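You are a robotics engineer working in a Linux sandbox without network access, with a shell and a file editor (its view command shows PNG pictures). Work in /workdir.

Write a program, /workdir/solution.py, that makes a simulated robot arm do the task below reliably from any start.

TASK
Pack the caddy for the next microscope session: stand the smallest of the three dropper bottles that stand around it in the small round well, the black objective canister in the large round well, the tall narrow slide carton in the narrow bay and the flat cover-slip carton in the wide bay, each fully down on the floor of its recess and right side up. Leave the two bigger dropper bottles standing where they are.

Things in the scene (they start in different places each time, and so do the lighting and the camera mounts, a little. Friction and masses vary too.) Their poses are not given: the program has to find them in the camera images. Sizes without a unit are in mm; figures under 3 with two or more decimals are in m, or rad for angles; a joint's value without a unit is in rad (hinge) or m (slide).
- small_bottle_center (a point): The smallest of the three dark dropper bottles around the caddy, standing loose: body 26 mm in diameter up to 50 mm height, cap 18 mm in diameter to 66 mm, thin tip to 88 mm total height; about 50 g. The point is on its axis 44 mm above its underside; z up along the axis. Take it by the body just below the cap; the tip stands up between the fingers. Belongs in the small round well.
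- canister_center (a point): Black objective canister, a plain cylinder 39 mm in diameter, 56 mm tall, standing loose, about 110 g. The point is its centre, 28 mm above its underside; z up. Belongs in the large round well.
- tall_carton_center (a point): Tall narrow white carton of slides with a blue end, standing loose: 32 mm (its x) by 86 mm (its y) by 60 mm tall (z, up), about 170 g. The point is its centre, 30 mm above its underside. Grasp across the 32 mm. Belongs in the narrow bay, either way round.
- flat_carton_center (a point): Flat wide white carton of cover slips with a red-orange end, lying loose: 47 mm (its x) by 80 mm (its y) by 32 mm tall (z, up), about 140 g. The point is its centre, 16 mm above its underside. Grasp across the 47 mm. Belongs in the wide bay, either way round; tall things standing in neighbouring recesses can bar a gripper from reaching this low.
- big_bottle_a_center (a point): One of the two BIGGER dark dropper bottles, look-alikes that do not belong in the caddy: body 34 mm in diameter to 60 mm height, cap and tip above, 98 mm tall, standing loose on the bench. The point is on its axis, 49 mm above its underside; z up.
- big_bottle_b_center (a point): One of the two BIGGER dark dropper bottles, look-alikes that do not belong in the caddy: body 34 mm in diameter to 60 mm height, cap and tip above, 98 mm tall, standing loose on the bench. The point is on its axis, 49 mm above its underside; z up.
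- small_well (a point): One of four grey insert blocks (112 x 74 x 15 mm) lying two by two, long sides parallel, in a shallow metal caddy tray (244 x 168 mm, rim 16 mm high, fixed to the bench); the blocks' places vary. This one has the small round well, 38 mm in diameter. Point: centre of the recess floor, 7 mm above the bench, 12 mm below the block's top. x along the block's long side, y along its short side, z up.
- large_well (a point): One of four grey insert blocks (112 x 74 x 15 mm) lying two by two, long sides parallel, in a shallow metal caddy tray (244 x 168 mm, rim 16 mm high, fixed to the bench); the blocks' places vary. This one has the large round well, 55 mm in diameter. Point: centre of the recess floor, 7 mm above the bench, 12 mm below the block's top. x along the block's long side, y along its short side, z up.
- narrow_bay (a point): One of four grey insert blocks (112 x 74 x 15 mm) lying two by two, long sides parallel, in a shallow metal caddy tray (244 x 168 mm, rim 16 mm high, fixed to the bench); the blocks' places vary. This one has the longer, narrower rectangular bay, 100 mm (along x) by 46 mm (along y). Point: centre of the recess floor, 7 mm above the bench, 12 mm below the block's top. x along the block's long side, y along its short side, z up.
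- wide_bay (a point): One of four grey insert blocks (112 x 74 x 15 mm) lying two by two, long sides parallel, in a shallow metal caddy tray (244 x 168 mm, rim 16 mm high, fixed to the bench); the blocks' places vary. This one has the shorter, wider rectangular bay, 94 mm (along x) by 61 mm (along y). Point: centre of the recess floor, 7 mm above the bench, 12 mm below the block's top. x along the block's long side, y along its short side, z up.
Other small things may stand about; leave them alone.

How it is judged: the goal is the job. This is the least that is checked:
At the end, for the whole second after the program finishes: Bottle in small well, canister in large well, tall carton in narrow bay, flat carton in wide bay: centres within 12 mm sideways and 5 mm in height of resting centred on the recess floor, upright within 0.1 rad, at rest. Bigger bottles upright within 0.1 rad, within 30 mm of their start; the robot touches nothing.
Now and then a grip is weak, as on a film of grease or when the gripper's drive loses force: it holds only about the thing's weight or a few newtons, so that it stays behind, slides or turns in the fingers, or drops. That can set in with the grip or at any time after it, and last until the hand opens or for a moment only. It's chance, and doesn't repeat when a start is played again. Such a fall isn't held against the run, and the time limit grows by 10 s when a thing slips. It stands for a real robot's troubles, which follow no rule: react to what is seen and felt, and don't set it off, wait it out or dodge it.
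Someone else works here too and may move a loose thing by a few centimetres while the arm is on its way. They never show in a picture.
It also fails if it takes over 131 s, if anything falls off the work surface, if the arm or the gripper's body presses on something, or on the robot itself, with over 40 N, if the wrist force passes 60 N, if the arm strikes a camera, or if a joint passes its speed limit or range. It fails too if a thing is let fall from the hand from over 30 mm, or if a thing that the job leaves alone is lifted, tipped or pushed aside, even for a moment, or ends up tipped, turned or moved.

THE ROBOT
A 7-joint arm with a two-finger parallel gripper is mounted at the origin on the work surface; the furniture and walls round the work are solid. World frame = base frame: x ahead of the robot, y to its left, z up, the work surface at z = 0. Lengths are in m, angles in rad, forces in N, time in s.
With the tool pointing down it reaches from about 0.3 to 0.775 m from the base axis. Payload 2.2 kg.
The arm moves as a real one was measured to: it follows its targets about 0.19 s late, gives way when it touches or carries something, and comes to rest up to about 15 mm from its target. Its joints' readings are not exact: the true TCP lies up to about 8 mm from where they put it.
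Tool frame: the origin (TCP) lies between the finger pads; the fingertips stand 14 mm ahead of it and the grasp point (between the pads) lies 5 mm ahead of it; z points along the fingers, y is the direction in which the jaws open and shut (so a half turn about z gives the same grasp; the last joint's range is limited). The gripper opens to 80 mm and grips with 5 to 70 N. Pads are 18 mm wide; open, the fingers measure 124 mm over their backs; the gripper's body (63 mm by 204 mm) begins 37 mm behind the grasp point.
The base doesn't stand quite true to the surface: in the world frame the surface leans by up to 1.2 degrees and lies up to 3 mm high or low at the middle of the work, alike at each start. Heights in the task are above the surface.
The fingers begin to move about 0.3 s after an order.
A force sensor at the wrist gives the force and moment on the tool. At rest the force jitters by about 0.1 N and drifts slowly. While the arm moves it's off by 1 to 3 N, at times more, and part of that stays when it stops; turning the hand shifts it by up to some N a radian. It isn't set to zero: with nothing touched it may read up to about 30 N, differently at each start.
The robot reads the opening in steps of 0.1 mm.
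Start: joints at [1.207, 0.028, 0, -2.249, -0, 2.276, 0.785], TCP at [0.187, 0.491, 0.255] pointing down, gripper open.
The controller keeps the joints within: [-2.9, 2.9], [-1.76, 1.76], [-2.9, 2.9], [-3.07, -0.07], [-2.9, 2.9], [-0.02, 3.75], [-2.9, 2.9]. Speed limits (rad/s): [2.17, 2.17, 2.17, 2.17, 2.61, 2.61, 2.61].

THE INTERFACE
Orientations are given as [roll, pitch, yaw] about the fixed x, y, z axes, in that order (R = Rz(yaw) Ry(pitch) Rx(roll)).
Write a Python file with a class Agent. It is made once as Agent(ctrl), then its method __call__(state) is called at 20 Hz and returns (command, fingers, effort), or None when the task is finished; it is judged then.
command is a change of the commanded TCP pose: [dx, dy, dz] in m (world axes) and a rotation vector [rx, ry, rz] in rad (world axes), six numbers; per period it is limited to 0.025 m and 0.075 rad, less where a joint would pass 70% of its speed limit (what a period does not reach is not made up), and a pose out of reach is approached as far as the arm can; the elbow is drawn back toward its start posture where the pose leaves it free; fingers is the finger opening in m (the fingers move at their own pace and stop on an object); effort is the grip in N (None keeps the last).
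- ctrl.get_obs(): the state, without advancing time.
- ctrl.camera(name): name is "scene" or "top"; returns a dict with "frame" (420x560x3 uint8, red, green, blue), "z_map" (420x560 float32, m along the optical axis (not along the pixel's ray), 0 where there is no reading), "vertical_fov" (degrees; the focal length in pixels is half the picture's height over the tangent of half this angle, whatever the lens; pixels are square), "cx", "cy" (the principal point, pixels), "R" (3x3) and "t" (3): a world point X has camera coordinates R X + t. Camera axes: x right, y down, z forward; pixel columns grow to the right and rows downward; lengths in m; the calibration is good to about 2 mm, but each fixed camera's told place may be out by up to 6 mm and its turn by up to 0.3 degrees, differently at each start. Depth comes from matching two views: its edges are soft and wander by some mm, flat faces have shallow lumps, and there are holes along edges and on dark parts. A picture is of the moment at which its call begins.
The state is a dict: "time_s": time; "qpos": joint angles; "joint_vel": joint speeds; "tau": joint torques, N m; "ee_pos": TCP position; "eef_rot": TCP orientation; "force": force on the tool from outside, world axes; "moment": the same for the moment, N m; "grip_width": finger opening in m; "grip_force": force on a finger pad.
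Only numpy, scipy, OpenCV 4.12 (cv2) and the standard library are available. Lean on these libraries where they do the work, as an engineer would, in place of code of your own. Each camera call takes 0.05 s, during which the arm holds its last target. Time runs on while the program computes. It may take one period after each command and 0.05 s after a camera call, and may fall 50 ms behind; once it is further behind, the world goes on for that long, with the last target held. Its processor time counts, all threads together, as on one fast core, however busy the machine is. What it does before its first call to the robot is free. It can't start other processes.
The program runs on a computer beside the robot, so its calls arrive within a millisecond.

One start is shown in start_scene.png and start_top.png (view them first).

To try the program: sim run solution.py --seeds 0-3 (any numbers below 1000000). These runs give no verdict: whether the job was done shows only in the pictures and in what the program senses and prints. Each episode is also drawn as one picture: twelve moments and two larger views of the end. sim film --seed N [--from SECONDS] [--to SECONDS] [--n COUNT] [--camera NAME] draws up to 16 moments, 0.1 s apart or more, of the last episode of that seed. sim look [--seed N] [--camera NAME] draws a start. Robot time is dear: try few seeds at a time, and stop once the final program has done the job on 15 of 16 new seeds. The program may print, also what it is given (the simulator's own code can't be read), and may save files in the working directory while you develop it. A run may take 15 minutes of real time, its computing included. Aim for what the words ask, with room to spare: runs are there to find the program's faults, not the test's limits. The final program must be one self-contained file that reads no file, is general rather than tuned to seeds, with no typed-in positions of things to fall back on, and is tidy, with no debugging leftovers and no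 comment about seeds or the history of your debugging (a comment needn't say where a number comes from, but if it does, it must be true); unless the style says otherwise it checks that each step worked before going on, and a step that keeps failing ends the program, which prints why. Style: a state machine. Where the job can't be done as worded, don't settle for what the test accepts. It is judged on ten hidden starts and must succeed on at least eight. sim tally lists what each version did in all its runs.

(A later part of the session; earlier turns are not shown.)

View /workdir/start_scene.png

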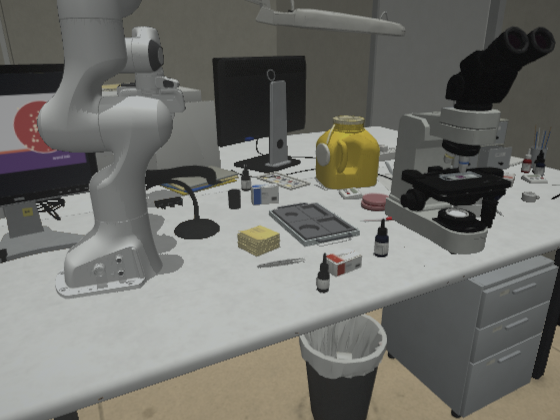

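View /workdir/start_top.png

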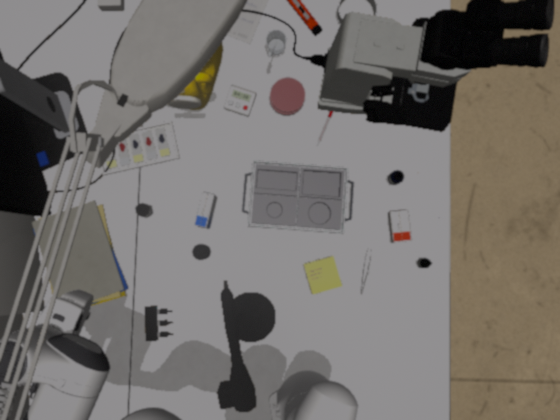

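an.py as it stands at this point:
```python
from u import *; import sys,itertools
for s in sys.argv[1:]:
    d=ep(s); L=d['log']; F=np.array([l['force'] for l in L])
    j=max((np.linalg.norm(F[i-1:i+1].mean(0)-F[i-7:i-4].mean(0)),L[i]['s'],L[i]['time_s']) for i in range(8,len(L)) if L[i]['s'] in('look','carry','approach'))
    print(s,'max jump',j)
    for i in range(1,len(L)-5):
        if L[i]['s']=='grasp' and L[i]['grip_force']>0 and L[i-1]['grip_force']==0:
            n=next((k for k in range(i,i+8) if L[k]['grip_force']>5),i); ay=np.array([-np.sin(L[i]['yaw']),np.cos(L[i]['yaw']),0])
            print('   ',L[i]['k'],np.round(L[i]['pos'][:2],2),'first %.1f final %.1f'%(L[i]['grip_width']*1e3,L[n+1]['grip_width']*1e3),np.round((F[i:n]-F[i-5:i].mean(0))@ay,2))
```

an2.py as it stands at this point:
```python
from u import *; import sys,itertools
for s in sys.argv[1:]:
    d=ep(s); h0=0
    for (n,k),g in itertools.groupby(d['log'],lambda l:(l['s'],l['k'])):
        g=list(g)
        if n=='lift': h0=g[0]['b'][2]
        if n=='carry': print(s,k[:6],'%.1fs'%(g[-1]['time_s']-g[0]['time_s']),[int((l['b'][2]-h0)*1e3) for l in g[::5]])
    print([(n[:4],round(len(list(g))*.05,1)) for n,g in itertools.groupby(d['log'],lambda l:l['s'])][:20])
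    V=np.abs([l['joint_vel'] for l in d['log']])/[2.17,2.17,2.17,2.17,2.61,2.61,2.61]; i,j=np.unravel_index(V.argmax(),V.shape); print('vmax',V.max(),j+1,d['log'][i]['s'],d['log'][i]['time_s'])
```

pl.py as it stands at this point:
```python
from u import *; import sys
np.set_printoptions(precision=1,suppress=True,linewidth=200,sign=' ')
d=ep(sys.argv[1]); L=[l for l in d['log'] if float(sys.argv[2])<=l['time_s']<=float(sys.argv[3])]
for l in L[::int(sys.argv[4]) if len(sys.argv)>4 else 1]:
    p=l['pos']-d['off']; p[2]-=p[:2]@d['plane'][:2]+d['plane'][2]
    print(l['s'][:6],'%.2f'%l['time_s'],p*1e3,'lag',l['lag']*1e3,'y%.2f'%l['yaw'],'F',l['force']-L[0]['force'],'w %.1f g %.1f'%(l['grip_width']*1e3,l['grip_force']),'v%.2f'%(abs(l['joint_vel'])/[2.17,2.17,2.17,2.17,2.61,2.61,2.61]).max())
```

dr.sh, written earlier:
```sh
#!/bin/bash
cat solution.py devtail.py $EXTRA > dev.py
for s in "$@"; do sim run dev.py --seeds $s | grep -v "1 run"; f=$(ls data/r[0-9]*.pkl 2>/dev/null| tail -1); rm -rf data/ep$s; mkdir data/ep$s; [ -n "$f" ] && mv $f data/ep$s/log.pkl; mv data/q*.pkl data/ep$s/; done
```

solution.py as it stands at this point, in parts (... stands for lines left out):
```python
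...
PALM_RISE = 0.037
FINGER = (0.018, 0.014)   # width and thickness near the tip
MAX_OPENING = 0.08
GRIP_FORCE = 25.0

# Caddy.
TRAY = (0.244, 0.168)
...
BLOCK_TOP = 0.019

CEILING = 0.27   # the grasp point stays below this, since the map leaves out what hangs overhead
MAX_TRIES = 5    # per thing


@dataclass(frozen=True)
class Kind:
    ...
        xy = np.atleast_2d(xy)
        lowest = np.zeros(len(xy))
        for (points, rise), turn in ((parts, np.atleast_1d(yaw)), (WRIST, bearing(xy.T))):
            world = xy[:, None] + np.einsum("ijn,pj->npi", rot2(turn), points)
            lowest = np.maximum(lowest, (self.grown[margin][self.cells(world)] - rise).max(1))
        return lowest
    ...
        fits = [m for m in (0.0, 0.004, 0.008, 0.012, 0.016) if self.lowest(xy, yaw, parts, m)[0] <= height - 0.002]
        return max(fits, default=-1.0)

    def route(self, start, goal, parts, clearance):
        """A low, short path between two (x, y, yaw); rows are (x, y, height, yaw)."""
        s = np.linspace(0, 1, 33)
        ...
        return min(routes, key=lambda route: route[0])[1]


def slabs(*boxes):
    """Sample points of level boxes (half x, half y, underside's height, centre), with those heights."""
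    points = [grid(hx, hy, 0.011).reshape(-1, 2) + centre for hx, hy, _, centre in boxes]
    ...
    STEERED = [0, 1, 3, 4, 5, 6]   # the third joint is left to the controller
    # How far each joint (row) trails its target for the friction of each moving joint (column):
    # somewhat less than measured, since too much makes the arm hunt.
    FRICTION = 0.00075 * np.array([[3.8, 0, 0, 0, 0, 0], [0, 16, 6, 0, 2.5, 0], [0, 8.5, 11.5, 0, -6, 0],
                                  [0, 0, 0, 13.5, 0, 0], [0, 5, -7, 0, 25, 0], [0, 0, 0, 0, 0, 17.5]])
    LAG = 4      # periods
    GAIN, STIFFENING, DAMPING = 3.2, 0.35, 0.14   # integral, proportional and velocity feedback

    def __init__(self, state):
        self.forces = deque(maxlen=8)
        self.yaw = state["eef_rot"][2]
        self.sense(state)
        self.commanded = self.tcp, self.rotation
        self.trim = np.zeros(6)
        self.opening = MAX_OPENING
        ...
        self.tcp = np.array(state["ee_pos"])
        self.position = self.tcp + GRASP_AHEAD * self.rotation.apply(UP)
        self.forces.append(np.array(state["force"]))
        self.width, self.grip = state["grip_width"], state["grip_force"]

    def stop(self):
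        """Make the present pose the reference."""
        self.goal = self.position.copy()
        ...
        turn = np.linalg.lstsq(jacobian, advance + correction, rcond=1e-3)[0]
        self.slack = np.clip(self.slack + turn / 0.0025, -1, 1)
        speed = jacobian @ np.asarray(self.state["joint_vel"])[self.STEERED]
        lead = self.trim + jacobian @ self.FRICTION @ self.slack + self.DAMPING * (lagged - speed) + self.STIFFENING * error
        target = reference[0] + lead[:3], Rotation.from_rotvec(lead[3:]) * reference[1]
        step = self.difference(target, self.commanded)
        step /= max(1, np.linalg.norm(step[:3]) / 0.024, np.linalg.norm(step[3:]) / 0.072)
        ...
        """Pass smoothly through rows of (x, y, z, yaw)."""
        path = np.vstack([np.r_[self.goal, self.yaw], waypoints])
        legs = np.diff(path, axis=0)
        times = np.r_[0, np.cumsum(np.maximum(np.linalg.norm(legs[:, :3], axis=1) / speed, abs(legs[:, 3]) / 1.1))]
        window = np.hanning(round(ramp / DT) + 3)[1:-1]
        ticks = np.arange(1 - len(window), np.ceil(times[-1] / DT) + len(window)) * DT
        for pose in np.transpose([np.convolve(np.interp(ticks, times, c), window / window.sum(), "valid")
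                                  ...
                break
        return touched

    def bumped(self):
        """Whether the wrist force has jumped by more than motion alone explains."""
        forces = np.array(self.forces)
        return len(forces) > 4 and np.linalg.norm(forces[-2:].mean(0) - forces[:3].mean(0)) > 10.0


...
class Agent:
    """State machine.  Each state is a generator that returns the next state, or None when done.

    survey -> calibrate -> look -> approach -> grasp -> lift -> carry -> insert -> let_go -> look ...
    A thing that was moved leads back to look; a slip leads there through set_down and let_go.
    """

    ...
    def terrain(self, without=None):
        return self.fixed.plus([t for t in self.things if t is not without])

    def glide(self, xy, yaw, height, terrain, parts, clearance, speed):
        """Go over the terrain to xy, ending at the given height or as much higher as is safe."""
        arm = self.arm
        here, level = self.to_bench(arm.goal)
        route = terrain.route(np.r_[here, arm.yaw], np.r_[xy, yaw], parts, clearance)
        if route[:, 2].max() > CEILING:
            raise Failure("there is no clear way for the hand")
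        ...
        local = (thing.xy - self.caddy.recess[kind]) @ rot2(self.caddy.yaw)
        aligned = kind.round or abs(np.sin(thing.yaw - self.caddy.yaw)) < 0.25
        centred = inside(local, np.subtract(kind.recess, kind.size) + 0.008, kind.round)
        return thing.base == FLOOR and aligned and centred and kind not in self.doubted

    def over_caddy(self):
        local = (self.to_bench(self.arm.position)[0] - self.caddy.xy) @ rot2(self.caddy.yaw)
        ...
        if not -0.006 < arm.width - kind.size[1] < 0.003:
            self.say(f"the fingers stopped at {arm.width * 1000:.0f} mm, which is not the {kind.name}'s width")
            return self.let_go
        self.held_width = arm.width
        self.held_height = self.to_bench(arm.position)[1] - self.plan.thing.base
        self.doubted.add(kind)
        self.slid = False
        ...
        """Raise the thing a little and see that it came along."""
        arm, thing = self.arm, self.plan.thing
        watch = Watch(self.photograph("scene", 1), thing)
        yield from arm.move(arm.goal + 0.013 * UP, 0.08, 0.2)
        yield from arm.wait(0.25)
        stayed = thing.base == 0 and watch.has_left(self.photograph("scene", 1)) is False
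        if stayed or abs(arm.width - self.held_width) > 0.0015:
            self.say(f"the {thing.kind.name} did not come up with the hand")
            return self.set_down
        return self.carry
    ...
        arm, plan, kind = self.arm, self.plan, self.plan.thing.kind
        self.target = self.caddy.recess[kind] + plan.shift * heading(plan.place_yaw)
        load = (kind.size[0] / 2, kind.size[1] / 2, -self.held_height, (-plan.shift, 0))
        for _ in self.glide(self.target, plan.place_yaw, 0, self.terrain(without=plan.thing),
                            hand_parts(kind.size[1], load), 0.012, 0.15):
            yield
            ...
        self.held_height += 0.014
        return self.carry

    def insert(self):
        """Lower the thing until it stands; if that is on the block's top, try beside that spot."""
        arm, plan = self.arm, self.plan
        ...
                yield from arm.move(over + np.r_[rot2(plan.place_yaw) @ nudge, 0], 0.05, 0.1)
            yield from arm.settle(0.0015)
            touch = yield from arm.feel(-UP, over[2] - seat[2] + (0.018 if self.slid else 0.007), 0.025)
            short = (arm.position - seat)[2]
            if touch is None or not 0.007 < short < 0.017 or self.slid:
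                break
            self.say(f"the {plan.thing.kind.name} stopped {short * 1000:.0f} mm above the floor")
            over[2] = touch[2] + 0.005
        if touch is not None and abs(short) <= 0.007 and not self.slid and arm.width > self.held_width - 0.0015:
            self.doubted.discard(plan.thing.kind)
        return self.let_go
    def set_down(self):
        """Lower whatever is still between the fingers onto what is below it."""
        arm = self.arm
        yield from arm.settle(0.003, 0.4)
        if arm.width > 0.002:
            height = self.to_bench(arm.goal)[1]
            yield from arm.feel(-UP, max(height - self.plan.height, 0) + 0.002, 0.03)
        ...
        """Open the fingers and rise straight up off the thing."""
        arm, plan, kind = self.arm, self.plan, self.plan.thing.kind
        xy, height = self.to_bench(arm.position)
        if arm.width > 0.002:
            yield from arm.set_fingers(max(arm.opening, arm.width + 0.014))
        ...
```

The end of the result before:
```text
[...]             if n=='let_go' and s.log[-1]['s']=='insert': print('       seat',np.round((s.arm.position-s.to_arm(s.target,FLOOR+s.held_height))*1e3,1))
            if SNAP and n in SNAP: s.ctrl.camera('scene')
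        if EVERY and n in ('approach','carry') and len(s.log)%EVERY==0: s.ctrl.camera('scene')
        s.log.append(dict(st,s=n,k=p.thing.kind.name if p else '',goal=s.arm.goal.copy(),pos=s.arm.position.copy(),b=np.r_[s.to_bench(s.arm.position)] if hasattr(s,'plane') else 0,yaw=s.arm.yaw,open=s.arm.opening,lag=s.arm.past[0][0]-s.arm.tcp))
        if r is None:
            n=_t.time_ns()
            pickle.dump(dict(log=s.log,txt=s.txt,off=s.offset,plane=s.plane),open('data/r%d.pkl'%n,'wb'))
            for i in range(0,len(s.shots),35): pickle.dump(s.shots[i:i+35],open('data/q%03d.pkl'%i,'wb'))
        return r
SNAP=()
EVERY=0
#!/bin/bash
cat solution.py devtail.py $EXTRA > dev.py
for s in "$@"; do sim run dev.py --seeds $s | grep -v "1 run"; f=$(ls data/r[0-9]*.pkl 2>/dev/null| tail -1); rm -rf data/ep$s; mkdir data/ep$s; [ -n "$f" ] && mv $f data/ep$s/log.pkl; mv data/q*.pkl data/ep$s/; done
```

```bash
cd /workdir; python3 - <<'E'
s=open('/workdir/solution.py').read()
def rep(a,b):
    global s
    assert a in s,a
    s=s.replace(a,b)
def between(a,b,new):
    global s
    i=s.index(a); j=s.index(b,i); s=s[:i]+new+s[j:]
between("    def route(self","def slabs(",'''    def route(self, start, goal, parts, clearance, loaded):
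        """A short path between two (x, y, yaw), low if loaded; rows are (x, y, height, yaw)."""
        s = np.linspace(0, 1, 33)
        line = start[:2] + s[:, None] * (goal[:2] - start[:2])
        aside = heading(bearing(goal - start) + np.pi / 2)
        bends = (0, -0.07, 0.07, -0.15, 0.15) if loaded else (0, -0.1, 0.1)
        turns = ((0, 1), (0, 0.6), (0.4, 1)) if abs(goal[2] - start[2]) > 0.1 else ((0, 1),)
        routes = []
        for early, late, turn in itertools.product(bends, bends, turns):
            xy = line + (3 * s * (1 - s) * (early * (1 - s) + late * s))[:, None] * aside
            yaw = np.interp(s, turn, (start[2], goal[2]))
            steps = np.linalg.norm(np.diff(xy, axis=0), axis=1)
            run = np.r_[0, np.cumsum(steps)]
            need = self.lowest(xy, yaw, parts, 0.012 if loaded else 0.016) + clearance
            height = (need - 0.8 * np.maximum(abs(run - run[:, None]) - 0.012, 0)).max(1)
            # The harm of a drop grows quickly with its height.
            rise = (height + parts[1].min() - clearance)[1:] / (0.02 if loaded else 0.2)
            overreach = np.maximum(abs(np.linalg.norm(xy, axis=1) - 0.465) - 0.165, 0).max()
            cost = np.maximum(steps, 0.12 * abs(np.diff(yaw))) @ (1 + rise ** 2) + 30 * overreach
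            routes.append((cost, np.c_[xy, height, yaw]))
        return min(routes, key=lambda route: route[0])[1]


''')
rep('''            world = xy[:, None] + np.einsum("ijn,pj->npi", rot2(turn), points)''','''            world = xy[:, None] + points @ rot2(turn).T''')
rep('''        times = np.r_[0, np.cumsum(np.maximum(np.linalg.norm(legs[:, :3], axis=1) / speed, abs(legs[:, 3]) / 1.1))]
''','''        twist = np.maximum(abs(legs[:, 3]), abs(legs[:, 3] - np.diff(bearing(path.T))))   # of hand, of last joint
        times = np.r_[0, np.cumsum(np.maximum(np.linalg.norm(legs[:, :3], axis=1) / speed, twist / 1.15))]
''')
rep('''        self.yaw = state["eef_rot"][2]
''','''        self.yaw = state["eef_rot"][2]
        self.least_grip = 0.0
''')
rep('''state["grip_width"], state["grip_force"]
''','''state["grip_width"], state["grip_force"]
        self.least_grip = min(self.least_grip, self.grip)
''')
rep('''        lead = self.trim + jacobian @ self.FRICTION @ self.slack + self.DAMPING * (lagged - speed) + self.STIFFENING * error
''','''        feedback = self.trim + self.STIFFENING * error + self.DAMPING * (lagged - speed)
        lead = feedback + jacobian @ self.FRICTION @ self.slack
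''')
rep("    FRICTION = 0.00075 * np.array([[3.8, 0, 0, 0, 0, 0], [0, 16, 6, 0, 2.5, 0], [0, 8.5, 11.5, 0, -6, 0],\n                                  [0","    FRICTION = 0.00075 * np.array([[3.8, 0, 0, 0, 0, 0], [0, 16, 6, 0, 2.5, 0], [0, 8.5, 11.5, 0, -6, 0],\n                                   [0")
rep("    def bumped(self):","    def bumped(self, force=10.0):")
rep("forces[:3].mean(0)) > 10.0","forces[:3].mean(0)) > force")
rep("def glide(self, xy, yaw, height, terrain, parts, clearance, speed):","def glide(self, xy, yaw, height, terrain, parts, clearance, speed, loaded=False):")
rep("np.r_[xy, yaw], parts, clearance)","np.r_[xy, yaw], parts, clearance, loaded)")
rep("        return thing.base == FLOOR and aligned and centred and kind not in self.doubted\n","""        doubted = kind in self.doubted and self.arm.state["time_s"] < LAST_RECHECK
        return thing.base == FLOOR and aligned and centred and not doubted

    def grip_faltered(self):
        \"\"\"Whether the fingers have lost force or closed further since the grip was last taken stock of.\"\"\"
        arm = self.arm
        return arm.least_grip < self.held_force / 2 or not -0.0015 < arm.width - self.held_width < 0.004

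    def note_grip(self):
        arm = self.arm
        self.held_width, self.held_force, arm.least_grip = arm.width, arm.grip, arm.grip
""")
rep("MAX_TRIES = 5    # per thing\n","MAX_TRIES = 5    # per thing\nLAST_RECHECK = 112.0   # s; later, there is no time to re-seat a thing that looks packed\n")
rep('''        self.held_width = arm.width
        self.held_height''','''        if arm.grip < GRIP_FORCE / 2:
            self.say(f"the grip on the {kind.name} is weak")
            return self.let_go
        self.note_grip()
        self.held_height''')
rep("if stayed or abs(arm.width - self.held_width) > 0.0015:","if stayed or self.grip_faltered():")
rep("did not come up with the hand","is not coming up firmly with the hand")
between("        for _ in self.glide(self.target","    def insert(self)",'''        speed, bump = (0.05, 6.0) if self.slid else (0.15, 10.0)
        for _ in self.glide(self.target, plan.place_yaw, 0, self.terrain(without=plan.thing),
                            hand_parts(kind.size[1], load), CARRY_CLEARANCE, speed, loaded=True):
            yield
            if self.grip_faltered() or arm.bumped(bump):
                arm.stop()
                return self.regain
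        return self.insert

    def regain(self):
        """After a slip, set the thing down; but rather than leave it on the caddy's edges, creep on."""
        arm = self.arm
        self.say(f"the {self.plan.thing.kind.name} slipped or caught on something")
        yield from arm.set_fingers(0.0)
        if arm.width < EMPTY or self.slid or not self.over_caddy():
            return self.set_down
        self.slid = True
        self.note_grip()
        if arm.grip > GRIP_FORCE / 2:
            self.held_height += CARRY_CLEARANCE   # as far as it can have slid down
        return self.carry

''')
rep('''            short = (arm.position - seat)[2]
            if touch is None or not 0.007 < short < 0.017 or self.slid:
''','''            short = (arm.position - seat)[2]
            self.slid = self.slid or self.grip_faltered()
            if touch is None or not 0.007 < short < 0.017 or self.slid:
''')
rep(" and not self.slid and arm.width > self.held_width - 0.0015:"," and not self.slid:")
rep("        yield from arm.settle(0.003, 0.4)\n        if arm.width > 0.002:","        yield from arm.settle(0.003, 0.4)\n        if arm.width > EMPTY:")
rep("        if arm.width > 0.002:","        if arm.width > EMPTY:")
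rep("GRIP_FORCE = 25.0\n","EMPTY = 0.002   # shut further than this, the fingers hold nothing\nGRIP_FORCE = 25.0\n")
rep("CEILING =","CARRY_CLEARANCE = 0.014\nCEILING =")
rep("arm.goal + 0.013 * UP","arm.goal + CARRY_CLEARANCE * UP")
rep("    A thing that was moved leads back to look; a slip leads there through set_down and let_go.","    A thing that was moved leads back to look; a slip leads there through regain, set_down and let_go.")
rep("look -> approach","look -> choose -> approach")
open('/workdir/solution.py','w').write(s)
E
cat > x3.py <<'E'
# fault injection: slacken the fingers for a moment at a chosen distance from the recess
_B=Agent
class Agent(_B):
    done=set(); n=0
    def __call__(s,st):
        r=super().__call__(st)
        if r is None: return r
        if s.state.__name__=='carry' and hasattr(s,'target'):
            k=s.plan.thing.kind.name[:4]
            if k in INJ and k not in s.done and np.linalg.norm(s.to_bench(s.arm.position)[0]-s.target)<INJ[k][0]+.045:
                s.done.add(k); s.n=INJ[k][1]; s.w=s.arm.width+INJ[k][2]; s.say('INJECT at h=%.0f'%((s.to_bench(s.arm.position)[1]-s.held_height)*1e3))
        if s.n>0: s.n-=1; return r[0],s.w,r[2]
        return r
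E
./dr.sh 9; python3 an.py 9; python3 an2.py 9
(cat x3.py; echo "INJ={'flat':(.06,4,.003),'cani':(.2,4,.003),'smal':(.06,4,.005)}") > x4.py; EXTRA=x4.py ./dr.sh 10
(cat x3.py; echo "INJ={'tall':(.06,4,.003),'cani':(.05,4,.003),'smal':(.2,4,.005)}") > x4.py; EXTRA=x4.py ./dr.sh 11
```

```text
seed 9: ran (82.71 s, 1.41 s of it while the program computed)
  peaks (forces smoothed over 0.04 s; joint_speed as a share of its limit): {'wrist_N': 10.09, 'joint_speed': 0.59}; upsets: ['small_bottle was moved 22 mm at 18.1 s']
  printed:
      14.5 s  camera to arm: [-6.9 -1.4  2.7] mm
      16.8 s  fetching the flat carton
           [('flat', 445.7, -225.9, 0.24, 0), ('cani', 359.5, 273.8, 0.0, 0), ('tall', 465.2, 272.1, 0.12, 0), ('smal', 348.7, -283.7, 0.0, 0)]
           plan [0.    0.025 0.244 1.654 0.016]
      19.0 s  the small bottle has been moved
      21.1 s  fetching the flat carton
           [('flat', 445.7, -225.9, 0.24, 0), ('cani', 359.5, 273.8, 0.0, 0), ('tall', 465.2, 272.0, 0.12, 0), ('smal', 329.5, -294.6, 0.0, 0)]
           plan [0.    0.025 0.244 1.654 0.016]
           seat [-1.  -0.1 -1. ]
      35.5 s  fetching the canister
           [('flat', 1.0, 0.6, 1.62, 7), ('cani', 359.5, 273.8, 0.0, 0), ('tall', 465.3, 271.8, 0.12, 0), ('smal', 329.5, -294.6, 0.0, 0)]
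           plan [0.    0.036 0.262 0.262 0.016]
           seat [0.9 0.3 1.3]
      50.5 s  fetching the tall carton
           [('flat', 1.0, 0.6, 1.62, 7), ('cani', 1.7, -1.2, 0.0, 7), ('tall', 465.3, 272.2, 0.12, 0), ('smal', 329.5, -294.6, 0.0, 0)]
           plan [0.    0.038 0.122 1.654 0.016]
           seat [-0.4 -0.5  1.4]
      65.1 s  fetching the small bottle
           [('flat', 0.9, 0.7, 1.62, 7), ('cani', 1.6, -1.1, 0.0, 7), ('tall', 1.1, -1.1, 1.68, 7), ('smal', 329.7, -294.6, 0.0, 0)]
           plan [0.    0.047 0.    0.    0.016]
           seat [-0.4 -0.3 -2.1]
      80.7 s  all four are seen in their recesses
           [('flat', 0.9, 0.6, 1.62, 7), ('cani', 1.5, -1.0, 0.0, 7), ('tall', 1.1, -1.1, 1.68, 7), ('smal', 3.4, 1.6, 0.0, 7)]
seed 9 drawn, picture: /workdir/pics/film_57_9.png
9 max jump (np.float64(4.67484740809511), 'approach', 66.3167)
    flat carton [ 0.44 -0.23] first 46.1 final 46.1 []
    canister [0.36 0.27] first 38.6 final 38.4 []
    tall carton [0.46 0.27] first 36.4 final 29.7 [-1.41 -0.32]
    small bottle [ 0.32 -0.3 ] first 25.4 final 22.5 [0.38]
9 flat c 2.6s [13, 14, 13, 22, 31, 32, 35, 36, 36, 36, 34]
9 canist 3.2s [13, 14, 13, 13, 12, 12, 13, 13, 14, 20, 32, 36, 36]
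9 tall c 2.4s [13, 13, 13, 15, 27, 34, 33, 33, 33, 32]
9 small  3.4s [14, 14, 14, 13, 13, 13, 13, 13, 14, 18, 29, 35, 36, 35]
[('surv', 0.1), ('cali', 13.2), ('look', 2.3), ('choo', 0.1), ('appr', 1.9), ('look', 2.0), ('choo', 0.1), ('appr', 3.5), ('gras', 0.8), ('lift', 0.7), ('carr', 2.6), ('inse', 2.5), ('let_', 1.4), ('look', 2.4), ('choo', 0.1), ('appr', 4.6), ('gras', 0.8), ('lift', 0.7), ('carr', 3.2), ('inse', 1.7)]
vmax 0.5874270292433705 2 look 16.3917
seed 10: ran (95.82 s, 1.37 s of it while the program computed)
  peaks (forces smoothed over 0.04 s; joint_speed as a share of its limit): {'wrist_N': 14.75, 'joint_speed': 0.6}
  printed:
      14.5 s  camera to arm: [ 1.  -2.4 -2.8] mm
      16.6 s  fetching the flat carton
           [('flat', 440.9, -222.1, -0.1, 0), ('cani', 545.6, -197.2, 0.0, 0), ('tall', 453.4, 261.8, -0.02, 0), ('smal', 359.3, 279.7, 0.0, 0)]
           plan [ 0.     0.025 -0.105  1.463  0.016]
      23.0 s  INJECT at h=33
      23.3 s  the flat carton slipped or caught on something
      26.9 s  fetching the flat carton
           [('flat', 484.8, -114.2, 1.08, 17), ('cani', 545.6, -197.2, 0.0, 0), ('tall', 453.5, 261.9, -0.02, 0), ('smal', 359.3, 279.7, 0.0, 0)]
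           plan [0.    0.025 1.082 1.463 0.016]
           seat [-0.   0.6  4.1]
      38.9 s  fetching the canister
           [('flat', 0.3, 2.7, 1.45, 7), ('cani', 545.6, -197.2, 0.0, 0), ('tall', 453.4, 261.6, -0.02, 0), ('smal', 359.3, 279.7, 0.0, 0)]
           plan [0.    0.036 0.    0.    0.016]
      44.6 s  INJECT at h=14
      45.0 s  the canister slipped or caught on something
      49.5 s  fetching the canister
           [('flat', 0.4, 2.7, 1.45, 7), ('cani', 542.7, -196.4, 0.0, 0), ('tall', 453.4, 262.3, 0.0, 0), ('smal', 359.3, 279.7, 0.0, 0)]
           plan [0.    0.036 0.    0.    0.016]
           seat [ 0.7  0.1 -1. ]
      63.0 s  fetching the tall carton
           [('flat', 0.2, 2.7, 1.45, 7), ('cani', 1.2, -0.1, 0.0, 7), ('tall', 453.4, 261.7, -0.02, 0), ('smal', 359.3, 279.7, 0.0, 0)]
           plan [ 0.     0.038 -0.017  1.463  0.016]
           seat [ 0.2 -0.   0.9]
      76.9 s  fetching the small bottle
           [('flat', 0.3, 2.7, 1.45, 7), ('cani', 1.1, 0.1, 0.0, 7), ('tall', 0.5, -1.6, 1.5, 7), ('smal', 359.3, 279.7, 0.0, 0)]
           plan [0.    0.047 0.    0.    0.016]
      86.3 s  INJECT at h=35
      86.7 s  the small bottle slipped or caught on something
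      94.0 s  giving up: cannot see the small bottle standing upright
           [('flat', 0.2, 2.7, 1.45, 7), ('cani', 1.1, 0.1, 0.0, 7), ('tall', 0.8, -1.7, 1.5, 7)]
seed 10 drawn, picture: /workdir/pics/film_58_10.png
seed 11: ran (116.68 s, 0.53 s of it while the program computed)
  peaks (forces smoothed over 0.04 s; joint_speed as a share of its limit): {'wrist_N': 12.09, 'joint_speed': 0.59}
  printed:
      13.6 s  camera to arm: [8.7 2.5 2.6] mm
      15.7 s  fetching the flat carton
           [('flat', 451.9, 259.3, -0.16, 0), ('cani', 359.3, 267.7, 0.0, 0), ('tall', 434.9, -224.8, 0.24, 0), ('smal', 326.3, -278.9, 0.0, 0)]
           plan [ 0.     0.025 -0.157  1.426  0.016]
           seat [-0.2 -0.3  0.1]
      29.1 s  fetching the canister
           [('flat', 0.5, -0.6, 1.43, 7), ('cani', 359.3, 267.7, 0.0, 0), ('tall', 434.9, -224.7, 0.24, 0), ('smal', 326.3, -278.9, 0.0, 0)]
           plan [0.    0.036 0.    0.    0.016]
      35.9 s  the canister is not coming up firmly with the hand
      40.6 s  fetching the canister
           [('flat', 0.6, -0.6, 1.43, 7), ('cani', 359.6, 268.1, 0.0, 0), ('tall', 434.9, -224.9, 0.24, 0), ('smal', 326.4, -278.9, 0.0, 0)]
           plan [0.    0.036 0.    0.    0.016]
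      48.6 s  INJECT at h=33
      49.0 s  the canister slipped or caught on something
           seat [0.9 0.4 2.5]
      56.2 s  fetching the canister
           [('flat', 0.7, -0.6, 1.43, 7), ('cani', -0.4, 1.5, 0.0, 7), ('tall', 434.9, -224.7, 0.24, 0), ('smal', 326.3, -278.9, 0.0, 0)]
           plan [0.    0.036 0.    0.    0.016]
           seat [ 0.7 -0.2 -0.1]
      67.7 s  fetching the tall carton
           [('flat', 0.6, -0.6, 1.43, 7), ('cani', 0.8, -0.3, 0.0, 7), ('tall', 434.9, -224.8, 0.24, 0), ('smal', 326.4, -278.9, 0.0, 0)]
           plan [0.    0.05  0.244 1.426 0.016]
      74.3 s  INJECT at h=33
      74.7 s  the tall carton slipped or caught on something
      78.1 s  fetching the tall carton
           [('flat', 0.1, -0.5, 1.45, 7), ('cani', 0.9, -0.3, 0.0, 7), ('tall', 507.5, -92.6, 1.43, 19), ('smal', 326.3, -278.9, 0.0, 0)]
           plan [0.    0.05  1.431 1.426 0.016]
           seat [0.3 0.2 0. ]
      89.6 s  fetching the small bottle
           [('flat', 0.5, -0.6, 1.43, 7), ('cani', 0.9, -0.3, 0.0, 7), ('tall', 1.0, -1.2, 1.41, 7), ('smal', 326.3, -278.9, 0.0, 0)]
           plan [0.    0.047 0.    0.    0.016]
      95.9 s  the small bottle is not coming up firmly with the hand
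     100.4 s  fetching the small bottle
           [('flat', 0.5, -0.6, 1.43, 7), ('cani', 0.9, -0.3, 0.0, 7), ('tall', 0.9, -1.1, 1.41, 7), ('smal', 326.3, -277.3, 0.0, 0)]
           plan [0.    0.047 0.    0.    0.016]
     108.1 s  INJECT at h=36
     108.5 s  the small bottle slipped or caught on something
     115.0 s  giving up: cannot see the small bottle standing upright
           [('flat', 0.7, -0.6, 1.43, 7), ('cani', 1.0, -0.3, 0.0, 7), ('tall', 1.5, -1.2, 1.4, 7)]
seed 11 drawn, picture: /workdir/pics/film_59_11.png
```

View /workdir/pics/film_59_11.png

View /workdir/pics/film_58_10.png

```bash
cd /workdir; python3 pl.py 11 35.0 36.2 1; echo; python3 pl.py 11 94.4 96.2 1; echo; python3 pl.py 11 107.8 109.8 1; python3 an2.py 11 | head -8; python3 an.py 10 11
```

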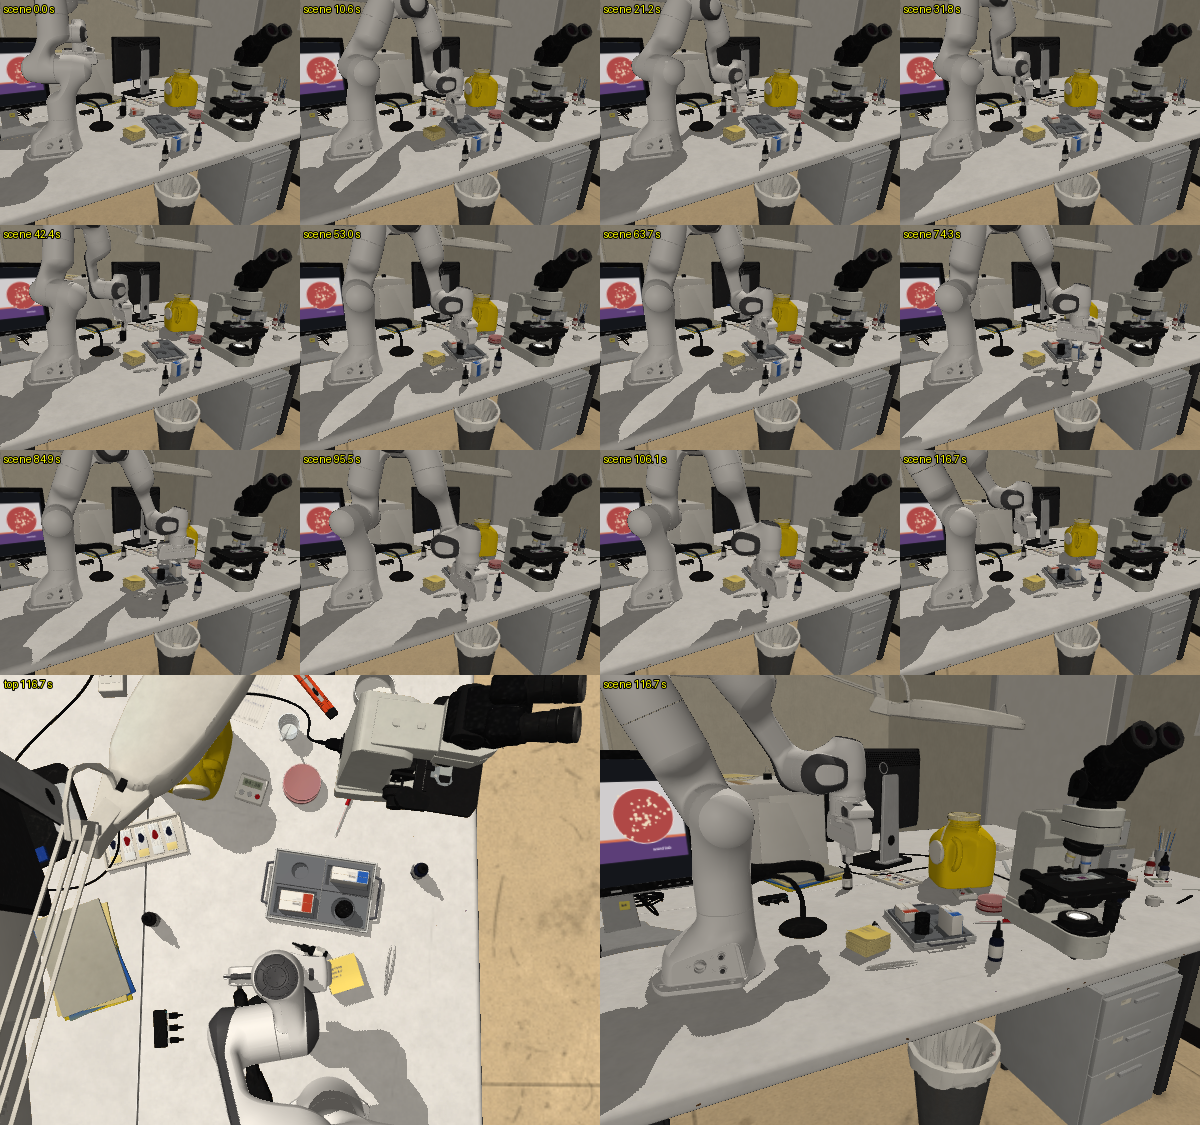

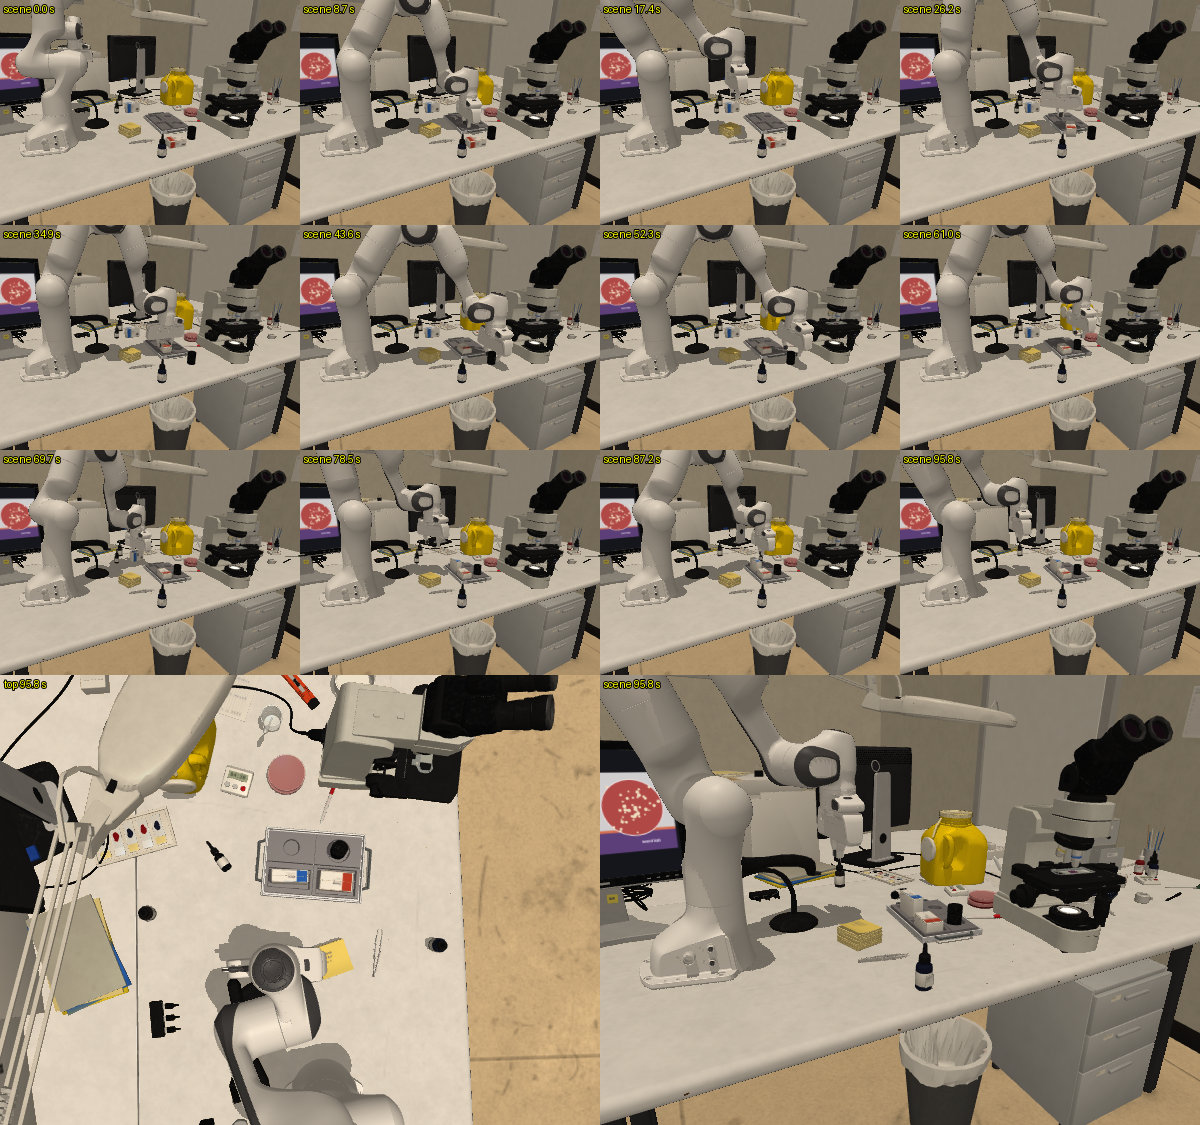

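```text
grasp 35.02 [ 363.7  267.1   36.1] lag [ 0.1 -0.5 -0.1] y0.00 F [ 0.  0.  0.] w 43.4 g 0.0 v0.01
grasp 35.07 [ 363.8  266.9   36. ] lag [ 0.  -0.3 -0.1] y0.00 F [ 0.   0.2  0.6] w 38.6 g 24.2 v0.01
lift 35.12 [ 363.9  266.8   36. ] lag [-0.  -0.2 -0.1] y0.00 F [-0.2  0.2  0.4] w 38.4 g 25.0 v0.01
lift 35.22 [ 363.9  266.8   36. ] lag [-0.  -0.2 -0.1] y0.00 F [-0.1  0.2  0.3] w 38.4 g 25.0 v0.01
lift 35.27 [ 363.9  266.9   36. ] lag [-0.  -0.2 -0.1] y0.00 F [-0.   0.   0.2] w 38.7 g 7.9 v0.01
lift 35.32 [ 363.9  266.9   36.1] lag [-0.  -0.2 -0.1] y0.00 F [-0.1 -0.1 -0. ] w 38.9 g 3.9 v0.01
lift 35.37 [ 363.9  266.9   36.1] lag [-0.  -0.2  0.2] y0.00 F [ 0.   0.  -0.4] w 38.9 g 3.6 v0.01
lift 35.42 [ 363.9  266.9   36.2] lag [-0.  -0.3  1.5] y0.00 F [-0.2 -0.1 -0.8] w 38.9 g 3.5 v0.01
lift 35.47 [ 363.8  266.9   36.6] lag [ 0.  -0.3  3.7] y0.00 F [-0.1 -0.3 -0.9] w 38.9 g 3.5 v0.02
lift 35.52 [ 363.7  267.    37.6] lag [ 0.1 -0.4  6.2] y0.00 F [ 0.1 -0.2 -1.4] w 38.9 g 3.5 v0.04
lift 35.57 [ 363.7  267.2   39.6] lag [ 0.1 -0.6  7.4] y0.00 F [-0.4 -0.4 -1.6] w 38.9 g 3.5 v0.07
lift 35.62 [ 364.   267.6   42.6] lag [-0.2 -1.   6.4] y0.00 F [-0.8 -0.2 -1.3] w 38.9 g 3.5 v0.09
lift 35.67 [ 364.5  268.1   46.2] lag [-0.7 -1.4  3.6] y0.00 F [ 0.2  0.1 -0.2] w 38.9 g 3.5 v0.09
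lift 35.72 [ 364.8  268.4   49.5] lag [-0.9 -1.8  0.5] y0.00 F [ 0.   0.7  1. ] w 38.9 g 3.5 v0.08
lift 35.77 [ 364.4  268.4   51.3] lag [-0.6 -1.7 -1.4] y0.00 F [ 0.1 -0.2  1. ] w 38.9 g 3.5 v0.04
lift 35.82 [ 363.4  268.    51.6] lag [ 0.4 -1.4 -1.6] y0.00 F [ 0.1 -0.2  1.6] w 38.9 g 3.5 v0.02
set_do 35.87 [ 362.5  267.6   51. ] lag [ 1.4 -0.9 -1.1] y0.00 F [-0.2 -0.2  0.4] w 38.9 g 3.5 v0.02
set_do 35.97 [ 362.2  267.2   50.9] lag [ 1.6 -0.6 -0.9] y0.00 F [-0.2  0.2 -0.1] w 38.9 g 3.5 v0.01
set_do 36.02 [ 362.3  267.    50.9] lag [ 1.5 -0.4 -0.9] y0.00 F [-0.2 -0.  -0. ] w 38.9 g 3.5 v0.01
set_do 36.07 [ 362.5  266.8   50.9] lag [ 1.3 -0.2 -0.9] y0.00 F [-0.3  0.2  0.1] w 38.9 g 3.5 v0.01
set_do 36.12 [ 362.7  266.6   50.8] lag [ 1.1  0.1 -0.9] y0.00 F [-0.3 -0.2  0.4] w 38.9 g 3.5 v0.01
set_do 36.17 [ 362.8  266.4   50.8] lag [ 1.   0.3 -0.9] y0.00 F [-0.6 -0.   0.1] w 38.9 g 3.5 v0.01

grasp 94.42 [ 325.7 -283.9   46.5] lag [ 0.6  0.5  0.5] y0.00 F [ 0.  0.  0.] w 66.0 g 0.0 v0.01
grasp 94.47 [ 325.7 -284.    46.5] lag [ 0.7  0.6  0.5] y0.00 F [ 0.1 -0.2 -0. ] w 66.0 g 0.0 v0.01
grasp 94.52 [ 325.6 -284.1   46.5] lag [ 0.7  0.6  0.5] y0.00 F [ 0.1 -0.   0. ] w 66.0 g 0.0 v0.01
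grasp 94.57 [ 325.6 -284.1   46.5] lag [ 0.7  0.7  0.5] y0.00 F [ 0.3  0.1  0.1] w 66.0 g 0.0 v0.01
grasp 94.62 [ 325.6 -284.3   46.5] lag [ 0.8  0.8  0.5] y0.00 F [ 0.2 -0.   0.1] w 63.8 g 0.0 v0.01
grasp 94.67 [ 325.6 -284.4   46.6] lag [ 0.8  0.9  0.4] y0.00 F [ 0.1  0.   0.3] w 59.9 g 0.0 v0.01
grasp 94.72 [ 325.6 -284.4   46.6] lag [ 0.7  1.   0.4] y0.00 F [ 0.1  0.   0. ] w 55.1 g 0.0 v0.01
grasp 94.77 [ 325.6 -284.4   46.6] lag [ 0.7  0.9  0.4] y0.00 F [ 0.  0. -0.] w 50.3 g 0.0 v0.01
grasp 94.82 [ 325.7 -284.4   46.6] lag [ 0.7  0.9  0.4] y0.00 F [ 0.1 -0.1  0. ] w 45.4 g 0.0 v0.01
grasp 94.87 [ 325.7 -284.4   46.6] lag [ 0.6  0.9  0.4] y0.00 F [ 0.1  0.   0.2] w 40.3 g 0.0 v0.01
grasp 94.92 [ 325.8 -284.3   46.6] lag [ 0.5  0.9  0.4] y0.00 F [ 0.1 -0.   0.2] w 35.4 g 0.0 v0.01
grasp 94.97 [ 325.9 -284.3   46.6] lag [ 0.4  0.8  0.4] y0.00 F [ 0.2 -0.1  0.3] w 30.3 g 0.0 v0.01
grasp 95.02 [ 326.1 -284.1   46.7] lag [ 0.3  0.7  0.3] y0.00 F [ 0.2 -0.1  0.3] w 25.4 g 0.0 v0.01
grasp 95.07 [ 326.3 -283.9   46.7] lag [ 0.1  0.5  0.3] y0.00 F [ 0.4 -0.1 -0.1] w 22.2 g 24.2 v0.01
lift 95.12 [ 326.4 -283.6   46.7] lag [-0.   0.2  0.3] y0.00 F [ 0.  -0.2 -0.1] w 22.0 g 24.1 v0.01
lift 95.22 [ 326.7 -283.1   46.7] lag [-0.4 -0.3  0.3] y0.00 F [ 0.2  0.1 -0.3] w 22.0 g 24.1 v0.01
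lift 95.27 [ 327.4 -283.4   47.4] lag [-1.  -0.1 -0.5] y0.00 F [ 0.1  0.6  4.5] w 21.9 g 11.9 v0.03
lift 95.32 [ 328.1 -283.8   48.8] lag [-1.7  0.4 -1.9] y0.00 F [ 0.7  0.4  0.3] w 20.4 g 21.7 v0.02
lift 95.37 [ 328.1 -283.9   49.4] lag [-1.8  0.4 -2. ] y0.00 F [ 0.7  0.2 -0. ] w 20.3 g 21.6 v0.01
lift 95.42 [ 327.4 -283.5   49. ] lag [-1.   0.1 -0.4] y0.00 F [ 0.4 -0.4 -0.5] w 20.3 g 21.6 v0.02
lift 95.47 [ 326.4 -283.1   48.6] lag [-0.  -0.3  2.8] y0.00 F [-0.  -0.1  1.3] w 20.3 g 22.2 v0.01
lift 95.52 [ 326.  -283.4   49. ] lag [ 0.4 -0.1  5.9] y0.00 F [ 0.2 -0.4 -0.9] w 20.3 g 21.6 v0.03
lift 95.57 [ 326.1 -283.8   50.6] lag [ 0.3  0.4  7.4] y0.00 F [-0.2 -0.6 -1.2] w 20.3 g 21.6 v0.06
lift 95.62 [ 326.3 -284.2   53.4] lag [ 0.1  0.8  6.6] y0.00 F [-0.2  0.1 -0.5] w 20.3 g 21.6 v0.09
lift 95.67 [ 326.7 -284.6   57. ] lag [-0.3  1.1  3.8] y0.00 F [ 0.3 -0.8 -0.4] w 20.3 g 21.6 v0.10
lift 95.72 [ 327.1 -285.    60.4] lag [-0.7  1.5  0.6] y0.00 F [ 0.4 -0.2  0. ] w 20.3 g 21.6 v0.08
lift 95.77 [ 327.2 -285.2   62.4] lag [-0.8  1.8 -1.4] y0.00 F [ 0.2 -0.6  0.1] w 20.3 g 21.6 v0.04
lift 95.82 [ 326.3 -284.8   62.6] lag [ 0.1  1.3 -1.6] y0.00 F [ 0.4 -0.6 -0.4] w 20.3 g 21.6 v0.02
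set_do 95.87 [ 325.  -284.    61.8] lag [ 1.4  0.5 -0.8] y0.00 F [ 0.2 -0.1 -0.9] w 20.3 g 21.6 v0.03
set_do 95.97 [ 324.3 -283.1   61.3] lag [ 2.  -0.3 -0.3] y0.00 F [ 0.3 -0.1 -0.6] w 20.3 g 21.6 v0.01
set_do 96.02 [ 324.6 -282.9   61.4] lag [ 1.8 -0.5 -0.4] y0.00 F [ 0.3 -0.  -0.6] w 20.3 g 21.6 v0.01
set_do 96.07 [ 324.9 -282.7   61.4] lag [ 1.4 -0.7 -0.4] y0.00 F [ 0.5 -0.3 -0.8] w 20.3 g 21.6 v0.01
set_do 96.12 [ 325.1 -282.4   61.4] lag [ 1.2 -1.  -0.4] y0.00 F [ 0.4  0.1 -0.8] w 20.3 g 21.6 v0.01
set_do 96.17 [ 325.3 -282.2   61.4] lag [ 1.  -1.2 -0.4] y0.00 F [ 0.5  0.1 -0.9] w 20.3 g 21.6 v0.01

carry 107.82 [ 346.3 -131.3   62.8] lag [ 0.7  6.9  5.6] y0.00 F [ 0.  0.  0.] w 21.9 g 23.9 v0.13
carry 107.87 [ 347.9 -124.5   64.7] lag [ 0.6  6.3  7. ] y0.00 F [-0.  -0.7 -0.1] w 21.9 g 23.9 v0.13
carry 107.92 [ 350.  -117.8   67.5] lag [ 0.1  5.6  8.1] y0.00 F [ 0.6 -0.2  0.3] w 21.9 g 23.9 v0.13
carry 107.97 [ 352.  -111.1   71. ] lag [-0.4  4.8  8.6] y0.00 F [ 0.2 -0.9  0.3] w 21.9 g 23.9 v0.13
carry 108.02 [ 354.  -104.8   75. ] lag [-0.5  4.4  8.5] y0.00 F [ 1.8 -0.8 -0.6] w 21.9 g 23.9 v0.14
carry 108.07 [355.7 -98.8  79.2] lag [-0.4  4.5  7.9] y0.00 F [ 1.4 -0.6  0. ] w 21.9 g 23.9 v0.15
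carry 108.12 [357.3 -93.2  83.4] lag [ 0.1  5.   6.8] y0.00 F [ 2.1  0.3  1.6] w 21.9 g 23.9 v0.13
carry 108.17 [358.9 -87.5  87. ] lag [ 0.7  5.6  5.5] y0.00 F [-0.  -0.7  1.5] w 21.9 g 23.9 v0.12
carry 108.22 [360.6 -81.4  90. ] lag [ 1.5  6.   4.1] y0.00 F [-0.1 -0.2  0.6] w 21.9 g 23.9 v0.13
carry 108.27 [362.4 -74.9  92.2] lag [ 2.4  6.   2.6] y0.00 F [-0.3 -0.7  1.8] w 21.9 g 23.9 v0.14
carry 108.32 [365.  -68.   93.5] lag [ 2.7  5.8  1.2] y0.00 F [-0.5 -0.5 -0. ] w 21.9 g 23.9 v0.13
carry 108.37 [368.2 -60.9  94.3] lag [ 2.6  5.1 -0.4] y0.00 F [-0.4 -1.4  0.3] w 21.9 g 23.9 v0.13
carry 108.42 [371.2 -53.8  94.6] lag [ 2.8  4.3 -2.2] y0.00 F [-1.1  0.3  0.1] w 21.9 g 23.9 v0.15
regain 108.47 [373.8 -47.2  94.3] lag [ 0.  0.  0.] y0.01 F [ 0.6 -0.1  0.2] w 24.1 g 0.0 v0.17
regain 108.52 [376.1 -41.2  93.5] lag [-2.3 -5.9  0.8] y0.01 F [ 2.   0.1  0.5] w 26.0 g 0.0 v0.18
regain 108.57 [378.2 -36.3  92.1] lag [ -4.4 -10.8   2.1] y0.01 F [ 2.2  1.5  0.5] w 26.5 g 0.0 v0.09
regain 108.62 [378.8 -34.6  91.1] lag [ -5.  -12.5   3.2] y0.01 F [ 3.   2.4 -0.4] w 26.8 g 0.0 v0.02
regain 108.67 [377.5 -38.   90.9] lag [-3.7 -9.1  3.4] y0.01 F [ 2.7  0.7  0.2] w 24.7 g 0.0 v0.10
regain 108.72 [375.3 -44.1  91.7] lag [-1.6 -3.   2.6] y0.01 F [ 0.5 -1.4  1.7] w 20.7 g 0.0 v0.08
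regain 108.77 [373.8 -49.1  93.1] lag [-0.   1.9  1.2] y0.01 F [ 0.9 -3.1  0.7] w 16.1 g 0.0 v0.06
regain 108.82 [373.3 -50.9  94.4] lag [ 0.5  3.7 -0.1] y0.01 F [ 0.3 -2.3  0.9] w 11.2 g 0.0 v0.04
regain 108.87 [373.3 -50.4  95.1] lag [ 0.5  3.2 -0.8] y0.01 F [ 0.9 -1.6  1.6] w 6.2 g 0.0 v0.02
regain 108.92 [372.9 -48.9  95.2] lag [ 0.8  1.8 -0.9] y0.01 F [ 0.4 -1.   0.9] w 2.3 g 0.0 v0.03
regain 108.97 [372.3 -47.9  94.8] lag [ 1.4  0.7 -0.5] y0.01 F [ 0.8 -0.8  1. ] w 0.7 g 0.0 v0.02
set_do 109.02 [372.  -47.5  94.6] lag [ 1.8  0.3 -0.3] y0.01 F [ 1.  -0.3  0.3] w 0.4 g 0.0 v0.00
set_do 109.07 [372.  -47.6  94.6] lag [ 1.8  0.5 -0.3] y0.01 F [ 1.2 -0.8  0.3] w 0.4 g 0.0 v0.01
set_do 109.12 [372.  -47.8  94.7] lag [ 1.8  0.6 -0.4] y0.01 F [ 1.  -0.9  0.5] w 0.4 g 0.0 v0.00
let_go 109.17 [372.  -47.7  94.7] lag [ 1.8  0.6 -0.4] y0.01 F [ 1.2 -0.7  0.5] w 0.4 g 0.0 v0.00
let_go 109.22 [372.  -47.5  94.7] lag [ 1.8  0.3 -0.4] y0.01 F [ 0.9 -0.9  0.5] w 0.4 g 0.0 v0.01
let_go 109.27 [372.  -47.2  94.7] lag [ 1.7  0.1 -0.4] y0.01 F [ 1.  -0.6  0.3] w 0.4 g 0.0 v0.01
let_go 109.32 [372.1 -47.1  94.7] lag [ 1.7 -0.1 -0.4] y0.01 F [ 0.8 -0.7  0.5] w 0.4 g 0.0 v0.01
let_go 109.37 [372.3 -47.2  94.8] lag [ 1.4  0.1 -0.4] y0.01 F [ 1.2 -1.1  0.4] w 0.4 g 0.0 v0.02
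let_go 109.42 [372.7 -47.7  95.1] lag [ 1.   0.6 -0.1] y0.01 F [ 1.1 -1.1  0.4] w 0.4 g 0.0 v0.03
let_go 109.47 [372.9 -48.5  95.4] lag [ 0.8  1.3  0.9] y0.01 F [ 1.2 -0.8  0.4] w 0.4 g 0.0 v0.03
let_go 109.52 [372.7 -49.3  95.9] lag [ 0.8  2.1  2.8] y0.01 F [ 1.2 -1.6 -0.1] w 0.4 g 0.0 v0.04
let_go 109.57 [372.2 -49.9  97. ] lag [ 1.1  2.6  5.3] y0.01 F [ 1.  -1.3  0. ] w 0.4 g 0.0 v0.06
let_go 109.62 [372.  -50.1  99.1] lag [ 1.   2.7  7.7] y0.01 F [ 1.2 -0.6 -0.5] w 0.4 g 0.0 v0.09
let_go 109.67 [372.1 -50.  102.6] lag [ 0.6  2.5  9.1] y0.01 F [ 0.5 -0.7 -0.3] w 0.4 g 0.0 v0.13
let_go 109.72 [372.4 -49.8 107.2] lag [ 0.   2.2  9. ] y0.01 F [ 1.6 -0.3 -0. ] w 0.4 g 0.0 v0.16
let_go 109.77 [372.7 -49.6 112.5] lag [-0.5  2.   7.2] y0.01 F [ 1.  -0.   0.9] w 0.4 g 0.0 v0.17
11 flat c 2.3s [13, 13, 14, 24, 31, 31, 32, 32, 32, 32]
11 canist 2.5s [14, 14, 13, 11, 13, 15, 13, 15, 27, 33, 35]
11 canist 2.0s [36, 35, 37, 46, 46, 48, 48, 48, 47]
11 canist 1.2s [14, 13, 19, 26, 26]
11 tall c 1.5s [12, 12, 13, 22, 32, 33]
11 tall c 1.0s [12, 13, 14, 13]
11 small  2.2s [14, 14, 13, 12, 12, 12, 15, 32, 46]
[('surv', 0.1), ('cali', 12.8), ('look', 2.1), ('choo', 0.1), ('appr', 3.7), ('gras', 0.8), ('lift', 0.7), ('carr', 2.3), ('inse', 2.1), ('let_', 1.4), ('look', 2.1), ('choo', 0.1), ('appr', 4.8), ('gras', 0.8), ('lift', 0.7), ('set_', 1.0), ('let_', 1.6), ('look', 2.2), ('choo', 0.1), ('appr', 3.8)]
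10 max jump (np.float64(6.839993804954295), 'look', 25.0833)
    flat carton [ 0.44 -0.23] first 49.3 final 46.0 [-0.06]
    flat carton [ 0.49 -0.12] first 46.1 final 46.1 []
    canister [ 0.55 -0.21] first 38.6 final 38.6 []
    canister [ 0.55 -0.2 ] first 38.6 final 38.6 []
    tall carton [0.46 0.26] first 31.3 final 29.9 [1.5]
    small bottle [0.36 0.28] first 25.4 final 20.9 [0.]
11 max jump (np.float64(8.136679731321895), 'look', 76.2667)
    flat carton [0.47 0.26] first 49.3 final 46.0 [-0.76]
    canister [0.37 0.27] first 38.6 final 38.4 []
    canister [0.37 0.27] first 38.6 final 38.4 []
    canister [ 0.46 -0.03] first 38.6 final 38.6 []
    tall carton [ 0.45 -0.23] first 36.4 final 30.2 [-1.21 -0.64]
    tall carton [ 0.52 -0.09] first 31.3 final 29.7 [-0.76]
    small bottle [ 0.33 -0.28] first 22.2 final 22.0 []
    small bottle [ 0.34 -0.28] first 25.4 final 21.9 [0.15]
```

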